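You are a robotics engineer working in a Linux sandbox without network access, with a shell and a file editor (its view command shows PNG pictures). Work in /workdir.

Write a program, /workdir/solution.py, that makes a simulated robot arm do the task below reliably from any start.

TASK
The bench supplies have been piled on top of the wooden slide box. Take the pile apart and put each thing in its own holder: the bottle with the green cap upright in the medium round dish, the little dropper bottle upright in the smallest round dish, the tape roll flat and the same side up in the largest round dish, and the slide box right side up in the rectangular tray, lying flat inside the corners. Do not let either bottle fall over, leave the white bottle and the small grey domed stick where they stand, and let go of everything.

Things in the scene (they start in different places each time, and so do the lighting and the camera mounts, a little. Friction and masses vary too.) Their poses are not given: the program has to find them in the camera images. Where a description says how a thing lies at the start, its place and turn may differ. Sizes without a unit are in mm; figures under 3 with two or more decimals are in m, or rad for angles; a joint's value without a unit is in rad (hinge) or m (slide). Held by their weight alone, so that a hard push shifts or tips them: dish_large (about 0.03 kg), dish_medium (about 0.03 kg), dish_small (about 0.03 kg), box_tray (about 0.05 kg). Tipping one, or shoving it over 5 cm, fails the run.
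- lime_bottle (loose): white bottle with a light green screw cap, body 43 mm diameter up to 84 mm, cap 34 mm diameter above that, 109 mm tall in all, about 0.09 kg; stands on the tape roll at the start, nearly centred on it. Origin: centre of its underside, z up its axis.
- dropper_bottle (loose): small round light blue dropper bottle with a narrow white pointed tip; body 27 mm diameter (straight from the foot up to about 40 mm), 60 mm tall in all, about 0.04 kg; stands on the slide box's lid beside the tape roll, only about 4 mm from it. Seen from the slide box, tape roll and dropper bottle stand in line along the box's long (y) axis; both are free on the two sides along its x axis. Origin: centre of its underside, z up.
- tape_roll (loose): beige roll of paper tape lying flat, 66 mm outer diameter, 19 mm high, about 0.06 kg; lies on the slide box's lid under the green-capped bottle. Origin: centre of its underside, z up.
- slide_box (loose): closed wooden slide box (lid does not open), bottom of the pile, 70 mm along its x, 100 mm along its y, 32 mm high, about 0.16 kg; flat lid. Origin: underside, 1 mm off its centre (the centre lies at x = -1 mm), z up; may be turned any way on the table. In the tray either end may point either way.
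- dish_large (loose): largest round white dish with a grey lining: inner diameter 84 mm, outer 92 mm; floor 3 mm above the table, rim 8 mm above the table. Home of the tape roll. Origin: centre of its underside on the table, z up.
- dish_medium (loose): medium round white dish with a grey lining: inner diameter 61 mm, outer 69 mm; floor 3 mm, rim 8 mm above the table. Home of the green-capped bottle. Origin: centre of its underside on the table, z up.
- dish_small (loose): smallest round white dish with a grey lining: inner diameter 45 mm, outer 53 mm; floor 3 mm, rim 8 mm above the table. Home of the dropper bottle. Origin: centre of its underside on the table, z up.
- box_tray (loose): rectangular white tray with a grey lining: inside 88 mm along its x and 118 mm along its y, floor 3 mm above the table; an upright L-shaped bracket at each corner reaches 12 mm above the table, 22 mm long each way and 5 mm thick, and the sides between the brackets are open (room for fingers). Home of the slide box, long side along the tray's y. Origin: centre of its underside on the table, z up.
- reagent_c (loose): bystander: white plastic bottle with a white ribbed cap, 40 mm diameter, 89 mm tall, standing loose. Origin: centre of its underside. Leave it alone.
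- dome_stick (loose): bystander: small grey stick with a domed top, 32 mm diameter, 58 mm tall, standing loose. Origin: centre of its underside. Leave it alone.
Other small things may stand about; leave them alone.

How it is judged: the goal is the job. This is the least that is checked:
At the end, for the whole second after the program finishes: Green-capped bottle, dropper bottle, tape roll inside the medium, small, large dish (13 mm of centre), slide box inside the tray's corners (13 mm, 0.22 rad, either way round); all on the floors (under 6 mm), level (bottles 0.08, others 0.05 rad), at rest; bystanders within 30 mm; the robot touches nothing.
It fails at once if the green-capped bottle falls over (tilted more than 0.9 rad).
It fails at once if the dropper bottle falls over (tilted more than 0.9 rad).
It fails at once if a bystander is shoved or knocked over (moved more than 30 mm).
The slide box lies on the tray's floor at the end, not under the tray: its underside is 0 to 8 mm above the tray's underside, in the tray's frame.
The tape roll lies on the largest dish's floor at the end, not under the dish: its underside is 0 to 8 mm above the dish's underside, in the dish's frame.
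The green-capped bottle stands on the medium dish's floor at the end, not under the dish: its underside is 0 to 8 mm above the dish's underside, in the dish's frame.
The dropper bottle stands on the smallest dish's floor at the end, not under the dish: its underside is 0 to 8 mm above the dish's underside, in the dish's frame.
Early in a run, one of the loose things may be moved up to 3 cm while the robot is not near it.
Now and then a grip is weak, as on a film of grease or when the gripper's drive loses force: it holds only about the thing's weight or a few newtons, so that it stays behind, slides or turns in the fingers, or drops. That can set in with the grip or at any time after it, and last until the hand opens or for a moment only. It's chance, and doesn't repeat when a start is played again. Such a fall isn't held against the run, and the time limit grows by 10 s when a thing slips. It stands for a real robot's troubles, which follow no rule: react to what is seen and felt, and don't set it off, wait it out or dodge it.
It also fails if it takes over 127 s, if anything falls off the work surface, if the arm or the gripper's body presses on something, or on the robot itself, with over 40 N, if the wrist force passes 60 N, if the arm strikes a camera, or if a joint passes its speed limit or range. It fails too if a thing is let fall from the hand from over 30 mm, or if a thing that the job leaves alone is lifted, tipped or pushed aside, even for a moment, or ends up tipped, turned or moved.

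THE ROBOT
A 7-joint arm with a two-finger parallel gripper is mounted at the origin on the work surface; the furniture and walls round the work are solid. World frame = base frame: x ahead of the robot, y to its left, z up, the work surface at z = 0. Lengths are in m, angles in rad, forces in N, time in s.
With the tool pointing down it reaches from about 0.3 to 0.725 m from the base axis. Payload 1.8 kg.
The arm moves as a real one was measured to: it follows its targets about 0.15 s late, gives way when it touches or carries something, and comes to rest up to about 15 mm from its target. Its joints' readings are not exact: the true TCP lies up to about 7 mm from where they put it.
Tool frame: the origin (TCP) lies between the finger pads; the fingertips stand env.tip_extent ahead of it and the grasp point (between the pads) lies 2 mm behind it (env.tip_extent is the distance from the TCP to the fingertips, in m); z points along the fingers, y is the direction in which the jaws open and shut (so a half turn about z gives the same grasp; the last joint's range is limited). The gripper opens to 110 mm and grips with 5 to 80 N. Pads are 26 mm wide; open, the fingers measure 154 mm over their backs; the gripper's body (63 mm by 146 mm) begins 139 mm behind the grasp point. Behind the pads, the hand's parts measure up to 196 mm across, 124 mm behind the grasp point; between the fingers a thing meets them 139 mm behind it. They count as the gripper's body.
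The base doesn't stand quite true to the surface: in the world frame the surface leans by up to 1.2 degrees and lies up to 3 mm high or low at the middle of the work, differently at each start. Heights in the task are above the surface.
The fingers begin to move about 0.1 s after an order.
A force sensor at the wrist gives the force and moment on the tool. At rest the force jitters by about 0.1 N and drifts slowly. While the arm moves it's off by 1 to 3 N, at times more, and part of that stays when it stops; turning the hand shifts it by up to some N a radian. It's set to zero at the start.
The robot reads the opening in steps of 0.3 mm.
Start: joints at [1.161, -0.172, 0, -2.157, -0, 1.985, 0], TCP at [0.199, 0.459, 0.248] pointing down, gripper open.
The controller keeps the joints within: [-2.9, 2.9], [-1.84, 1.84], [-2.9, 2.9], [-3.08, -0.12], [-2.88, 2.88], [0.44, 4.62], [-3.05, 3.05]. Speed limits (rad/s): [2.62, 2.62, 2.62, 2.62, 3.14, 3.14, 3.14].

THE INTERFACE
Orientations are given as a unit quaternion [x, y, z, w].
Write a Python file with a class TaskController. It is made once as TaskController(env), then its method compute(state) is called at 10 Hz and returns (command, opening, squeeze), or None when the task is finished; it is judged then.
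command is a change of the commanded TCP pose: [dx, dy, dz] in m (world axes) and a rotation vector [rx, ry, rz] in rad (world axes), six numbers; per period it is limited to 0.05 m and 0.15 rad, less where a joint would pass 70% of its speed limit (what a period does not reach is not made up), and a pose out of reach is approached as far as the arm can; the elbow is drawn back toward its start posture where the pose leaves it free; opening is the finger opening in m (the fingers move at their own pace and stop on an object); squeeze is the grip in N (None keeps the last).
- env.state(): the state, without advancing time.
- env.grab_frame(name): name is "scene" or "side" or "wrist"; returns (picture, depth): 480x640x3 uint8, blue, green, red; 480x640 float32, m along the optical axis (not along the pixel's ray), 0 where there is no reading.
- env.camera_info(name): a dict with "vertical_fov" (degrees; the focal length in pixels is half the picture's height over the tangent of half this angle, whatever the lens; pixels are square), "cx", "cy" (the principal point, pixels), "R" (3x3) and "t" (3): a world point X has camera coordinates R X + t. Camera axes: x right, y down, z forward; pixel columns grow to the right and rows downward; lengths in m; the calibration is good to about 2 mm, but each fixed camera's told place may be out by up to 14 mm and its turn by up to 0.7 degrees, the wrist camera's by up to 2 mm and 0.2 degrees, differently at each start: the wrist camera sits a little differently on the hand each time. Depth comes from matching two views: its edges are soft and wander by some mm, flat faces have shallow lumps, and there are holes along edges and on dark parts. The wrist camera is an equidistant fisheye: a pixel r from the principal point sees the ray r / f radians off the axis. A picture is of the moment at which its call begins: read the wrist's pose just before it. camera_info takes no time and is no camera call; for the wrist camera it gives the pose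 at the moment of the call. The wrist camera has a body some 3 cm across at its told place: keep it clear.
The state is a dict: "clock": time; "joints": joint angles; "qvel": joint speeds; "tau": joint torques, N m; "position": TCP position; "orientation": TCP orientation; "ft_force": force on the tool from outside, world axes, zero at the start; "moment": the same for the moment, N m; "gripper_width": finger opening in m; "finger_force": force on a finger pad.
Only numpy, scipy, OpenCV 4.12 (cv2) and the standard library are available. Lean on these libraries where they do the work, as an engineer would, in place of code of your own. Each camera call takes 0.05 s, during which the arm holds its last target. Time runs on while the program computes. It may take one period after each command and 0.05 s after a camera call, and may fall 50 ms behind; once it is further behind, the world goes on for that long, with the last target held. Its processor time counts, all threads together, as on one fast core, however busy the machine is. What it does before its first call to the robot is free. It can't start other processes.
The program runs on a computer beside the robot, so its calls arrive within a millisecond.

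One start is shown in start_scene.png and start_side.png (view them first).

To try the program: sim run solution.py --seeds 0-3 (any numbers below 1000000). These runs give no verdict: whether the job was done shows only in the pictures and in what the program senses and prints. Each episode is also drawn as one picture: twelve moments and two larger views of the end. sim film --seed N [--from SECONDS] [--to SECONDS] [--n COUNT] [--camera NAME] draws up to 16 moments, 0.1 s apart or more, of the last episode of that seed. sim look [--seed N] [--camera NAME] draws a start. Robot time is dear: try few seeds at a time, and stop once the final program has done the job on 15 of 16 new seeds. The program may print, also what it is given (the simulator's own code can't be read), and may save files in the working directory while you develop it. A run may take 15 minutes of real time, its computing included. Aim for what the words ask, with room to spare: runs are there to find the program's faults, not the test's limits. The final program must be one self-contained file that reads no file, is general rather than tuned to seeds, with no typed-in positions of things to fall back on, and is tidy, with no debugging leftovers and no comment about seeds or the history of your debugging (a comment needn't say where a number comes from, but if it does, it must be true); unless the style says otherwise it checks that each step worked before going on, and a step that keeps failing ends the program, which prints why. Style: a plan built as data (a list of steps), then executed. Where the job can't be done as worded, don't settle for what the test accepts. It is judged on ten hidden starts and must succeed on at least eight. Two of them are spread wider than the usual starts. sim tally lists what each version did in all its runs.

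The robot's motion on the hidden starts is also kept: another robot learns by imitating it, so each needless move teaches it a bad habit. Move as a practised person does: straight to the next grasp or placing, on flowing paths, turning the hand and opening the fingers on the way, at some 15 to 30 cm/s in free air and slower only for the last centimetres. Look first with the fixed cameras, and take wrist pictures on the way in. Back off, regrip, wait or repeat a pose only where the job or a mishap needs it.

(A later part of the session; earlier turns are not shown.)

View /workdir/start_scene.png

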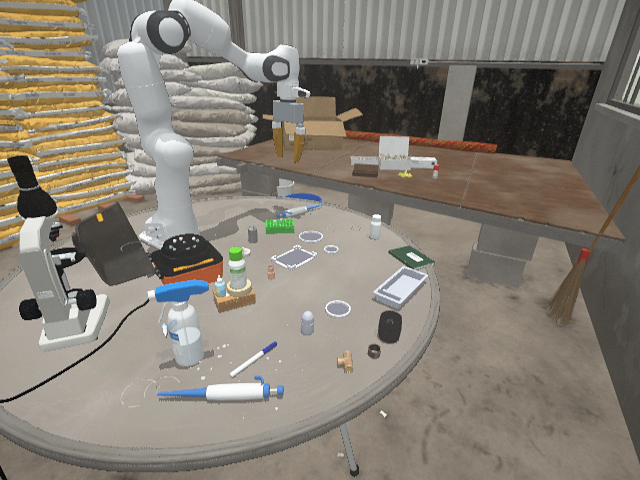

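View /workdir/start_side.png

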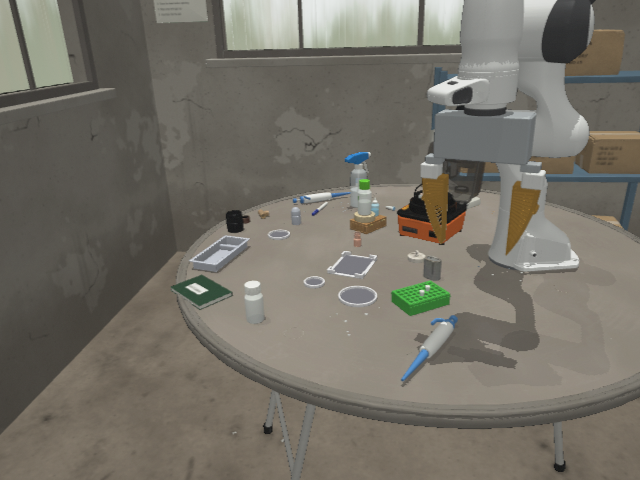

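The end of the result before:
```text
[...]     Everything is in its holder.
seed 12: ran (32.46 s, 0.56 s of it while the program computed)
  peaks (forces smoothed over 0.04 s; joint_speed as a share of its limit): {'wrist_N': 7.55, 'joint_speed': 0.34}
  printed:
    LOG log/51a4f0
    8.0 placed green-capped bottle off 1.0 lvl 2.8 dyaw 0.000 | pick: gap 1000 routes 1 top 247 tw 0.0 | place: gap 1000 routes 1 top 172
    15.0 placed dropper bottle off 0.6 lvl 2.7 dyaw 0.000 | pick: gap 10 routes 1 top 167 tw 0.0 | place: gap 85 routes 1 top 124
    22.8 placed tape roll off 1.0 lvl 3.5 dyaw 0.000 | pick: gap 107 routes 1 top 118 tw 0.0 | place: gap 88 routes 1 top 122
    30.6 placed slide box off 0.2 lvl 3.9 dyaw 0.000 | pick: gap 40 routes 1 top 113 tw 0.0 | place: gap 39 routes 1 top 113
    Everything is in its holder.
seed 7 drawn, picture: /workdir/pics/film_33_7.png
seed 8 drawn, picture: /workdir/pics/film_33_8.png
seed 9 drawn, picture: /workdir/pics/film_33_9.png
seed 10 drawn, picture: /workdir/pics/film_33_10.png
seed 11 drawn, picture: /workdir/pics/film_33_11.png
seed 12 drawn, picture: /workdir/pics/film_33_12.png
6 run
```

```bash
cd /workdir; cat > inj.py <<'E'

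_Dev = TaskController
class TaskController(_Dev):
    def __init__(s, env):
        super().__init__(env); s.n = Counter(); s.done = set(); s.fault = 0; s.hid = False
    def survey(s, step):
        yield from super().survey(step)
        for h in HIDE: s.seen.pop(h); s.lost.add(h)
        for h in WRONG: s.seen[h].pos[:2] = (0.5, -0.33)
    def compute(s, st):
        h = s.hold
        if h and h.item in FAULTS and h.item not in s.done:
            s.n[h.item] += 1
            kind, when = FAULTS[h.item]
            if kind == 'weak' and s.n[h.item] >= when:
                st = dict(st, finger_force=9.0); s.done.add(h.item); s.fake = True
            elif s.n[h.item] >= when:
                s.done.add(h.item); s.fault = kind; print('%.1f INJECT' % st['clock'], h.item.name, st['position'] * 1e3)
                s.w = st['gripper_width']
        if getattr(s, 'fake', 0):
            if h: st = dict(st, finger_force=9.0)
            else: s.fake = False
        r = super().compute(st)
        if r and s.fault:
            s.fault -= 1; r = (r[0], s.w + 0.008, r[2])
        return r
E
t(){ (cat solution.py devtail.py; echo "$2"; cat inj.py) > dev_$1.py; sim run dev_$1.py --seeds $1 | cut -c1-150; }
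t 20 "HIDE=[];WRONG=[];FAULTS={LIME:(6,1),DROPPER:('weak',2),TAPE:(2,13),BOX:(2,14)}" &
t 21 "HIDE=[MEDIUM_DISH];WRONG=[TRAY];FAULTS={LIME:('weak',5),DROPPER:(6,1),TAPE:(2,20),BOX:(4,1)}" &
t 22 "HIDE=[];WRONG=[SMALL_DISH];FAULTS={LIME:(1,14),TAPE:(4,1),BOX:(2,22)}" & wait
```

View /workdir/pics/film_33_11.png

```text
seed 22: ran (32.82 s, 0.42 s of it while the program computed)
  peaks (forces smoothed over 0.04 s; joint_speed as a share of its limit): {'wrist_N': 2.75, 'joint_speed': 0.37}
  printed:
    LOG log/0fc338
    5.6 INJECT green-capped bottle [559.5  63.2 146.9]
    7.1 s, place the green-capped bottle: it slipped out of the fingers
    14.9 s, pick the green-capped bottle: the green-capped bottle is nowhere to be seen upright
    19.1 s, pick the green-capped bottle: the green-capped bottle is nowhere to be seen upright
    23.2 s, pick the green-capped bottle: the green-capped bottle is nowhere to be seen upright
    27.4 s, pick the green-capped bottle: the green-capped bottle is nowhere to be seen upright
    31.5 s, pick the green-capped bottle: the green-capped bottle is nowhere to be seen upright
    Giving up: 'pick the green-capped bottle' failed 5 times.
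seed 22 drawn, picture: /workdir/pics/film_36_22.png
1 run
seed 21: ran (46.43 s, 1.27 s of it while the program computed)
  peaks (forces smoothed over 0.04 s; joint_speed as a share of its limit): {'wrist_N': 7.85, 'joint_speed': 0.41}
  printed:
    LOG log/f14434
    8.8 placed green-capped bottle off 1.8 lvl 3.5 dyaw 0.000 | pick: gap 121 routes 1 top 247 tw 0.0 | place: gap 109 routes 1 top 172
    12.1 INJECT dropper bottle [ 439.2 -277.3   69. ]
    13.4 s, pick the dropper bottle: the grip was weak
    20.3 placed dropper bottle off 2.3 lvl 2.8 dyaw 0.000 | pick: gap 6 routes 1 top 93 tw 0.0 | place: gap 46 routes 1 top 141
    27.5 INJECT tape roll [420.9  71.4 110.5]
    29.1 s, place the tape roll: it slipped out of the fingers
    33.5 placed tape roll off 0.9 lvl 3.5 dyaw 0.000 | pick: gap 91 routes 1 top 145 tw 0.0 | place: gap 41 routes 1 top 96
    37.4 INJECT slide box [ 468.2 -263.9   30.7]
    38.2 s, pick the slide box: the grip was weak
    44.5 placed slide box off 1.8 lvl 1.2 dyaw 0.000 | pick: gap 19 routes 1 top 58 tw 0.0 | place: gap 64 routes 2 top 151
    Everything is in its holder.
seed 21 drawn, picture: /workdir/pics/film_34_21.png
1 run
seed 20: ran (47.98 s, 1.53 s of it while the program computed)
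  peaks (forces smoothed over 0.04 s; joint_speed as a share of its limit): {'wrist_N': 8.38, 'joint_speed': 0.4}
  printed:
    LOG log/7057fc
    5.2 INJECT green-capped bottle [ 467.9 -196.5  116.7]
    6.4 s, pick the green-capped bottle: the grip was weak
    10.9 placed green-capped bottle off 0.3 lvl 3.4 dyaw 0.000 | pick: gap 1000 routes 1 top 142 tw 0.0 | place: gap 108 routes 1 top 171
    15.3 s, pick the dropper bottle: the grip was weak
    19.6 placed dropper bottle off 1.7 lvl 3.1 dyaw 0.000 | pick: gap 11 routes 1 top 67 tw 0.0 | place: gap 62 routes 1 top 124
    24.0 INJECT tape roll [456.4 -14.2 112.2]
    25.5 s, place the tape roll: it slipped out of the fingers
    31.2 placed tape roll off 1.3 lvl 3.5 dyaw 0.000 | pick: gap 29 routes 1 top 147 tw 0.0 | place: gap 95 routes 1 top 91
    36.7 INJECT slide box [495.  -65.9 115.6]
    38.3 s, place the slide box: it slipped out of the fingers
    46.1 placed slide box off 2.1 lvl 4.2 dyaw 0.000 | pick: gap 43 routes 2 top 270 tw 0.0 | place: gap 1000 routes 1 top 95
    Everything is in its holder.
seed 20 drawn, picture: /workdir/pics/film_35_20.png
1 run
```

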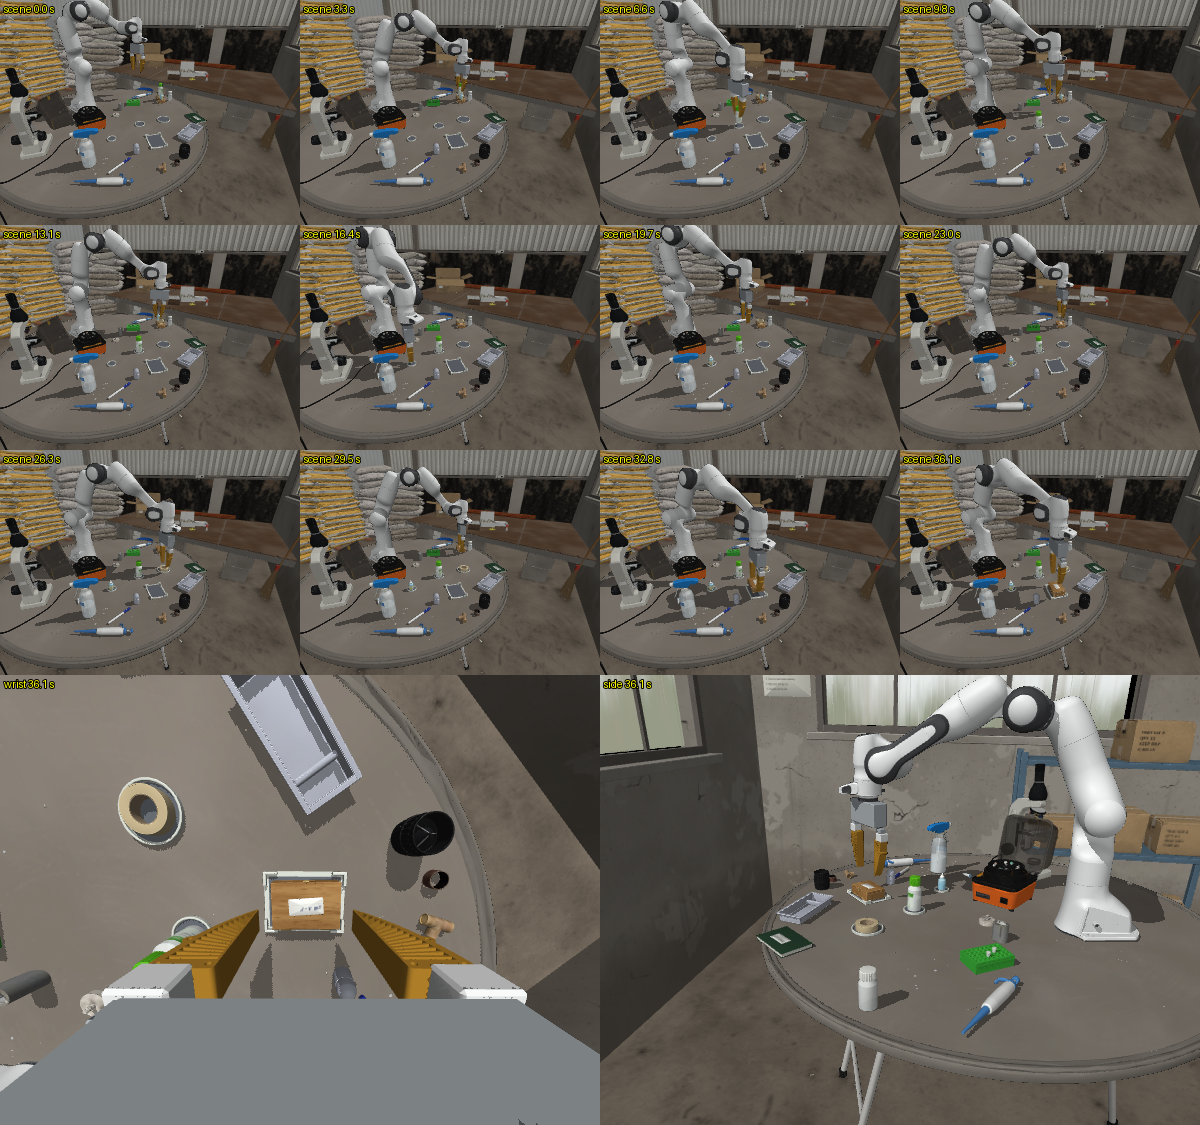

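View /workdir/pics/film_34_21.png

```bash
cd /workdir; grep -v cpu log/f144*/log.txt | tail -105 | cut -c1-130; grep -E 'SEE (tray|medium)' log/f144*/log.txt | head -20
```

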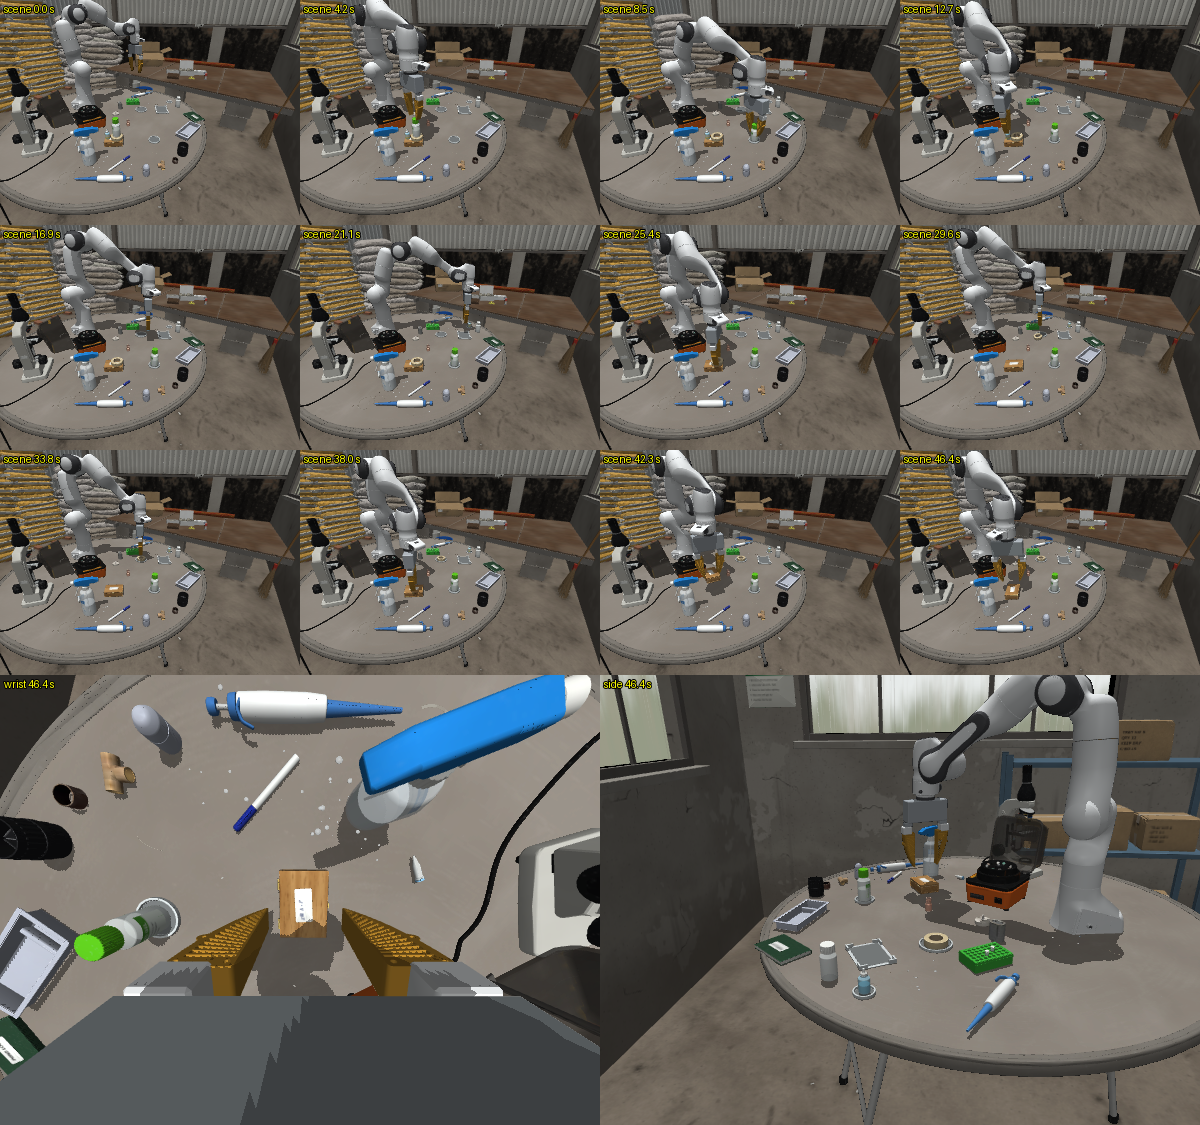

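```text
    YAW 0.54 gap 20.0
    ROUTE top 58 T 0.5
  FRAME 65 wrist 38.24
    SEE slide box new [ 470.4 -265.9    8.5] yaw 0.54 lvl 1.2 sc 0.73
    SEE tray OLD [ 481.9 -285.1    7.5] yaw 2.04 lvl 0.0 sc 0.20
    YAW 0.54 gap 19.1
38.48 ref [ 470.  -264.7   54.1] 0.54 err [-1.8  1.9  8.7] tilt [ 4. -2.  7.] F [ 0.2 -0.3 -0.4] w 93.9 ff 0.0
38.58 ref [ 470.5 -265.2   46.3] 0.54 err [-2.1  2.4 15.3] tilt [ 4. -2.  5.] F [-0.3 -0.1  1.2] w 93.9 ff 0.0
38.67 ref [ 470.6 -265.4   40.2] 0.54 err [-1.2  1.9 15.9] tilt [ 3. -4.  5.] F [ 0.7 -0.3  1.3] w 93.9 ff 0.0
38.77 ref [ 470.7 -265.5   35.7] 0.54 err [-1.4  1.3 10.6] tilt [ 1. -2.  5.] F [ 0.1 -0.5 -1.2] w 93.9 ff 0.0
38.88 ref [ 470.7 -265.6   32.5] 0.54 err [-1.5  0.5  4.1] tilt [-0.  1.  2.] F [-1.  -0.2 -0.2] w 93.9 ff 0.0
38.98 ref [ 470.7 -265.6   32.5] 0.54 err [-1.3  0.2 -2.8] tilt [-1.  2.  0.] F [-0.4  0.  -1.1] w 93.9 ff 0.0
39.08 ref [ 470.7 -265.6   32.5] 0.54 err [-1.2  0.4 -5.2] tilt [0. 4. 0.] F [-0.3  0.2 -0.9] w 93.9 ff 0.0
39.17 ref [ 470.7 -265.6   32.5] 0.54 err [ 1.1 -0.6 -3.6] tilt [-1. -0.  0.] F [-0.1  0.1  0.2] w 93.9 ff 0.0
39.27 ref [ 470.7 -265.6   32.5] 0.54 err [ 2.5 -1.2 -2.1] tilt [-2. -4.  0.] F [ 0.2 -0.1  0.1] w 93.9 ff 0.0
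39.38 ref [ 470.7 -265.6   32.5] 0.54 err [ 3.1 -1.3 -0.9] tilt [-2. -6. -0.] F [ 0.  -0.4 -0.2] w 93.9 ff 0.0
39.48 ref [ 470.7 -265.6   32.5] 0.54 err [ 3.  -1.3 -0.1] tilt [-1. -6. -0.] F [-0.2 -0.3  0. ] w 93.9 ff 0.0
39.58 ref [ 470.7 -265.6   32.5] 0.54 err [ 2.4 -1.2  0.3] tilt [-1. -4. -1.] F [-0.1 -0.4 -0. ] w 93.9 ff 0.0
39.67 ref [ 470.7 -265.6   32.5] 0.54 err [ 2.1 -1.1  0.4] tilt [-1. -3. -2.] F [ 0.2 -0.5 -0.1] w 78.0 ff 0.0
39.77 ref [ 470.7 -265.6   32.5] 0.54 err [ 1.9 -0.9  0.2] tilt [-1. -2. -1.] F [0.  0.2 1. ] w 67.8 ff 30.0
39.88 ref [ 470.7 -265.6   32.5] 0.54 err [ 1.9 -0.9  0.2] tilt [-1. -3. -1.] F [-0.3  0.3  2.1] w 67.8 ff 30.0
39.98 ref [ 470.7 -265.6   35.5] 0.54 err [ 1.9 -0.9 -2.8] tilt [-1. -3. -0.] F [ 0.1 -0.1  0.7] w 67.8 ff 30.0
40.08 ref [ 470.9 -265.4   43.9] 0.54 err [  1.5  -0.9 -11.1] tilt [-1. -2. -1.] F [ 0.2 -0.6 -2.2] w 67.8 ff 30.0
40.17 ref [ 471.  -265.2   58.4] 0.54 err [  0.2  -0.4 -23. ] tilt [ 1.  2. -2.] F [-1.4 -0.7 -4. ] w 67.8 ff 30.0
40.27 ref [ 471.2 -265.    72.5] 0.54 err [  0.7  -0.6 -27.7] tilt [ 1.  3. -1.] F [-1.  -0.4 -3.3] w 67.8 ff 30.0
  FRAME 66 wrist 40.27
    HOLD [-2.   0.6 24.3] tw 0.000 [    2.     2. -1000.]
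STEP place the slide box
    YAW -1.10 gap 58.9
    ROUTE top 152 T 2.5
40.48 ref [ 471.2 -265.    89.5] 0.54 err [  3.2  -0.8 -14. ] tilt [ 1. -2. -1.] F [ 0.1  0.4 -0.4] w 67.8 ff 30.0
40.58 ref [ 471.2 -265.   112.3] 0.54 err [  1.4  -0.  -27.3] tilt [ 2. -1. -0.] F [-0.4  0.8 -3.1] w 67.8 ff 30.0
  FRAME 67 wrist 40.58
    SEE tray OLD [ 481.9 -285.1    7.5] yaw 2.04 lvl 0.0 sc 0.20
    HOLD [-1.5  0.8 24.2] tw 0.000 [    2.     2. -1000.]
    YAW -1.10 gap 58.9
40.73 ref [ 471.3 -264.9  132.2] 0.53 err [  1.5  -0.6 -24.4] tilt [2. 1. 9.] F [ 0.9 -1.4 -1.1] w 67.8 ff 30.0
40.83 ref [ 471.5 -265.2  144.3] 0.50 err [  1.7  -0.1 -19.2] tilt [ 2. -1. 36.] F [-0.9 -1.1 -1.8] w 67.8 ff 30.0
40.92 ref [ 472.  -266.   149.9] 0.43 err [ 0.8  1.2 -8.1] tilt [ 3. -1. 84.] F [-0.2 -0.  -1.6] w 67.8 ff 30.0
  FRAME 68 wrist 40.92
    SEE tray new [ 464.8 -273.2    7.4] yaw 2.06 lvl 0.0 sc 0.23
    HOLD [-1.2  0.8 24.3] tw -0.017 [    2.     2. -1000.]
    YAW -1.06 gap 76.1
    ROUTE top 151 T 2.1
41.08 ref [ 471.9 -266.1  150.3] 0.40 err [-0.8  1.3  6.2] tilt [ 3. -3. 63.] F [0.5 1.1 0.4] w 67.8 ff 30.0
41.17 ref [ 471.6 -266.5  150.9] 0.33 err [-1.5  1.4  6.2] tilt [ 4. -1. 92.] F [ 0.1 -0.5 -1.1] w 67.8 ff 30.0
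41.27 ref [ 471.3 -266.9  151.2] 0.24 err [-2.2  1.8  3.7] tilt [  6.   3. 131.] F [-0.3 -0.3 -1. ] w 67.8 ff 30.0
  FRAME 69 wrist 41.27
    SEE tray OLD [ 464.8 -273.2    7.4] yaw 2.06 lvl 0.0 sc 0.23
    HOLD [-1.7 -0.  24.3] tw 0.000 [    2.     2. -1000.]
    YAW -1.08 gap 76.7
41.42 ref [ 470.6 -268.   151.2] 0.11 err [-2.5  2.9 -1.3] tilt [  9.  10. 155.] F [ 0.7  0.1 -2.4] w 67.8 ff 30.0
41.52 ref [ 470.  -268.8  151.2] -0.02 err [-1.9  3.2 -3. ] tilt [ 10.  11. 194.] F [ 0.6 -1.4 -3.2] w 67.8 ff 30.0
41.62 ref [ 469.5 -269.5  151.2] -0.14 err [-1.2  2.9 -3.1] tilt [  9.  10. 202.] F [ 0.9  0.8 -2.4] w 67.8 ff 30.0
  FRAME 70 wrist 41.62
    SEE tray OLD [ 464.8 -273.2    7.4] yaw 2.06 lvl 0.0 sc 0.23
    HOLD [-1.4 -0.3 24.3] tw 0.000 [    2.     2. -1000.]
    YAW -1.08 gap 76.3
41.83 ref [ 468.7 -270.   151.2] -0.27 err [ 0.5  2.2 -2.5] tilt [  6.   6. 126.] F [ 0.4 -0.6 -1.6] w 67.8 ff 30.0
41.92 ref [ 468.2 -270.6  150.1] -0.39 err [ 1.1  2.4 -1.3] tilt [  6.   5. 164.] F [-0.6 -0.5 -0.9] w 67.8 ff 30.0
42.02 ref [ 467.7 -271.2  145.5] -0.51 err [1.3 2.  3.5] tilt [  3.   7. 175.] F [ 0.7 -2.4 -1.7] w 67.8 ff 30.0
  FRAME 71 wrist 42.02
    SEE tray OLD [ 464.8 -273.2    7.4] yaw 2.06 lvl 0.0 sc 0.23
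    HOLD [-0.9  0.  24.3] tw 0.000 [    2.     2. -1000.]
    YAW -1.08 gap 71.5
42.17 ref [ 467.3 -271.4  137.7] -0.63 err [ 1.   0.9 10.3] tilt [ -1.   9. 132.] F [-1.2  0.  -1.5] w 67.8 ff 30.0
42.27 ref [ 466.9 -271.8  128.8] -0.74 err [ 1.3  0.8 15.5] tilt [ -0.  11. 152.] F [-0.7 -1.6  0.1] w 67.8 ff 30.0
42.38 ref [ 466.5 -272.3  119.5] -0.86 err [ 1.   1.1 16.6] tilt [  1.  12. 156.] F [-1.   0.9 -1.2] w 67.8 ff 30.0
  FRAME 72 wrist 42.38
    SEE tray OLD [ 464.8 -273.2    7.4] yaw 2.06 lvl 0.0 sc 0.23
    HOLD [-0.7  0.5 24.3] tw 0.017 [    2.     2. -1000.]
    YAW -1.10 gap 63.5
42.52 ref [ 466.3 -272.6  110. ] -0.98 err [-0.1  0.9  9.7] tilt [  1.  16. 118.] F [-1.4  0.1 -2.7] w 67.8 ff 30.0
42.62 ref [ 466.2 -272.8   98.9] -1.05 err [ 0.2  0.6 12.6] tilt [  0.  16. 102.] F [-0.5 -1.8 -1.5] w 67.8 ff 30.0
42.73 ref [ 466.1 -272.9   84.1] -1.09 err [ 0.5  0.4 18.7] tilt [-2. 14. 47.] F [ 0.2 -2.2 -0.7] w 67.8 ff 30.0
  FRAME 73 wrist 42.73
    SEE tray OLD [ 464.8 -273.2    7.4] yaw 2.06 lvl 0.0 sc 0.23
    HOLD [-1.2  1.2 24.3] tw -0.017 [    2.     2. -1000.]
    YAW -1.06 gap 63.7
42.88 ref [ 466.6 -273.    71. ] -1.08 err [-1.1  0.8 14. ] tilt [ -6.  13. -44.] F [ 0.3 -0.2 -2.1] w 67.8 ff 30.0
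42.98 ref [ 466.8 -273.1   61.3] -1.07 err [-1.6  0.2 13. ] tilt [ -7.  12. -55.] F [-0.2  0.6 -2.3] w 67.8 ff 30.0
43.08 ref [ 466.9 -273.1   54. ] -1.07 err [-1.8 -1.1  9.9] tilt [ -9.  11. -59.] F [-0. -1. -2.] w 67.8 ff 30.0
43.17 ref [ 467.  -273.1   48.7] -1.07 err [-1.7 -1.8  6. ] tilt [-10.  10. -61.] F [ 0.2 -1.3 -1.8] w 67.8 ff 30.0
43.27 ref [ 467.  -273.1   44.7] -1.06 err [-1.1 -2.   3. ] tilt [-10.   9. -58.] F [-1.4 -0.7 -1. ] w 67.8 ff 30.0
43.38 ref [ 467.  -273.1   41.7] -1.06 err [-0.4 -2.2  1.7] tilt [-11.   7. -52.] F [-0.5 -0.6 -2.2] w 67.8 ff 30.0
43.48 ref [ 467.  -273.1   39.2] -1.06 err [ 0.  -2.5  1.7] tilt [-11.   5. -44.] F [ 0.4 -0.6 -1.7] w 67.8 ff 30.0
43.58 ref [ 466.9 -273.2   36.7] -1.06 err [ 0.  -2.6  2.6] tilt [-10.   4. -36.] F [-0.7 -0.6 -1.5] w 67.8 ff 30.0
43.67 ref [ 466.9 -273.2   34.2] -1.06 err [-0.3 -2.3  3.2] tilt [ -9.   3. -28.] F [-0.6 -0.5 -1. ] w 67.8 ff 30.0
43.77 ref [ 466.8 -273.3   31.7] -1.06 err [-0.5 -1.6  3.4] tilt [ -6.   2. -21.] F [-0.9 -0.7 -2.2] w 67.8 ff 30.0
43.88 ref [ 466.8 -273.3   29.2] -1.06 err [-0.5 -0.9  3.4] tilt [ -4.   1. -13.] F [-3.6  0.1  9.8] w 67.8 ff 30.0
43.98 ref [ 466.8 -273.3   32.7] -1.06 err [-0.  -1.1  0. ] tilt [-3. -1. -8.] F [-0.6 -0.3  2.7] w 67.8 ff 30.0
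44.08 ref [ 466.8 -273.3   32.7] -1.06 err [ 0.1 -1.1  0.1] tilt [-3. -1. -8.] F [-0.5 -0.6  0. ] w 67.8 ff 30.0
44.17 ref [ 466.8 -273.3   32.7] -1.06 err [ 0.1 -1.1  0.1] tilt [-3. -1. -8.] F [-0.4 -0.5 -0.2] w 82.6 ff 0.0
44.27 ref [ 466.9 -273.2   36.5] -1.06 err [ 0.1 -1.1 -3.7] tilt [-3. -1. -8.] F [-0.6 -0.7  0. ] w 85.7 ff 0.0
44.38 ref [ 467.  -273.1   47.3] -1.06 err [  1.1  -1.4 -13.4] tilt [-4. -3. -6.] F [-0.7 -0.6 -1.1] w 86.0 ff 0.0
44.48 ref [ 467.2 -272.8   62.7] -1.06 err [  3.1  -2.1 -23.4] tilt [-4. -5. -3.] F [-0.3 -0.5 -2.5] w 86.0 ff 0.0
  FRAME 74 wrist 44.48
    SEE slide box new [ 466.4 -273.9    8.6] yaw 2.06 lvl 1.2 sc 0.73
    SEE tray OLD [ 464.8 -273.2    7.4] yaw 2.06 lvl 0.0 sc 0.23
44.62 ref [ 467.2 -272.8   78.7] -1.06 err [  6.1  -2.9 -19.8] tilt [-4. -7. -3.] F [-0.6 -0.5 -0.2] w 86.0 ff 0.0
44.73 ref [ 467.2 -272.8   90.4] -1.06 err [  5.9  -2.5 -17.2] tilt [-3. -7. -3.] F [0.2 0.5 0.3] w 86.0 ff 0.0
44.83 ref [ 467.2 -272.8   98.9] -1.06 err [  4.9  -1.7 -11.4] tilt [-2. -7. -4.] F [-2.2 -2.1 -0.3] w 86.0 ff 0.0
44.92 ref [ 467.2 -272.8  105. ] -1.06 err [ 3.4 -0.7 -5.4] tilt [-0. -7. -4.] F [-1.4 -0.1 -0.1] w 86.0 ff 0.0
45.02 ref [ 467.2 -272.8  109.5] -1.06 err [ 1.6  0.4 -1.7] tilt [ 1. -6. -5.] F [-1.3 -1.   1.6] w 86.0 ff 0.0
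45.12 ref [ 467.2 -272.8  112.7] -1.06 err [ 0.1  1.1 -0.5] tilt [ 2. -4. -4.] F [-1.  -0.8  0.8] w 86.0 ff 0.0
    SEE medium dish new [ 660.9 -132.1    2.5] yaw 0.00 lvl 0.0 sc 0.89
    SEE medium dish new [ 660.8 -133.1    2.6] yaw 0.00 lvl 0.0 sc 0.91
    SEE medium dish new [ 660.7 -134.2    2.5] yaw 0.00 lvl 0.0 sc 0.91
    SEE medium dish new [ 660.6 -134.3    2.5] yaw 0.00 lvl 0.0 sc 0.92
    SEE medium dish new [ 660.5 -134.4    2.5] yaw 0.00 lvl 0.0 sc 0.92
    SEE medium dish new [ 660.4 -134.5    2.9] yaw 0.00 lvl 0.0 sc 0.93
    SEE medium dish new [ 660.2 -134.6    3.1] yaw 0.00 lvl 0.0 sc 0.93
    SEE medium dish new [ 660.2 -134.7    3.4] yaw 0.00 lvl 0.0 sc 0.95
    SEE medium dish new [ 660.1 -134.8    3.5] yaw 0.00 lvl 0.0 sc 0.62
    SEE medium dish new [ 660.  -134.9    3.7] yaw 0.00 lvl 0.0 sc 0.47
    SEE tray OLD [ 481.9 -285.1    7.5] yaw 2.04 lvl 0.0 sc 0.20
    SEE tray OLD [ 481.9 -285.1    7.5] yaw 2.04 lvl 0.0 sc 0.20
    SEE tray OLD [ 481.9 -285.1    7.5] yaw 2.04 lvl 0.0 sc 0.20
    SEE tray OLD [ 481.9 -285.1    7.5] yaw 2.04 lvl 0.0 sc 0.20
    SEE tray OLD [ 481.9 -285.1    7.5] yaw 2.04 lvl 0.0 sc 0.20
    SEE tray OLD [ 481.9 -285.1    7.5] yaw 2.04 lvl 0.0 sc 0.20
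    SEE tray OLD [ 481.9 -285.1    7.5] yaw 2.04 lvl 0.0 sc 0.20
    SEE tray OLD [ 481.9 -285.1    7.5] yaw 2.04 lvl 0.0 sc 0.20
    SEE tray new [ 464.8 -273.2    7.4] yaw 2.06 lvl 0.0 sc 0.23
    SEE tray OLD [ 464.8 -273.2    7.4] yaw 2.06 lvl 0.0 sc 0.23
```

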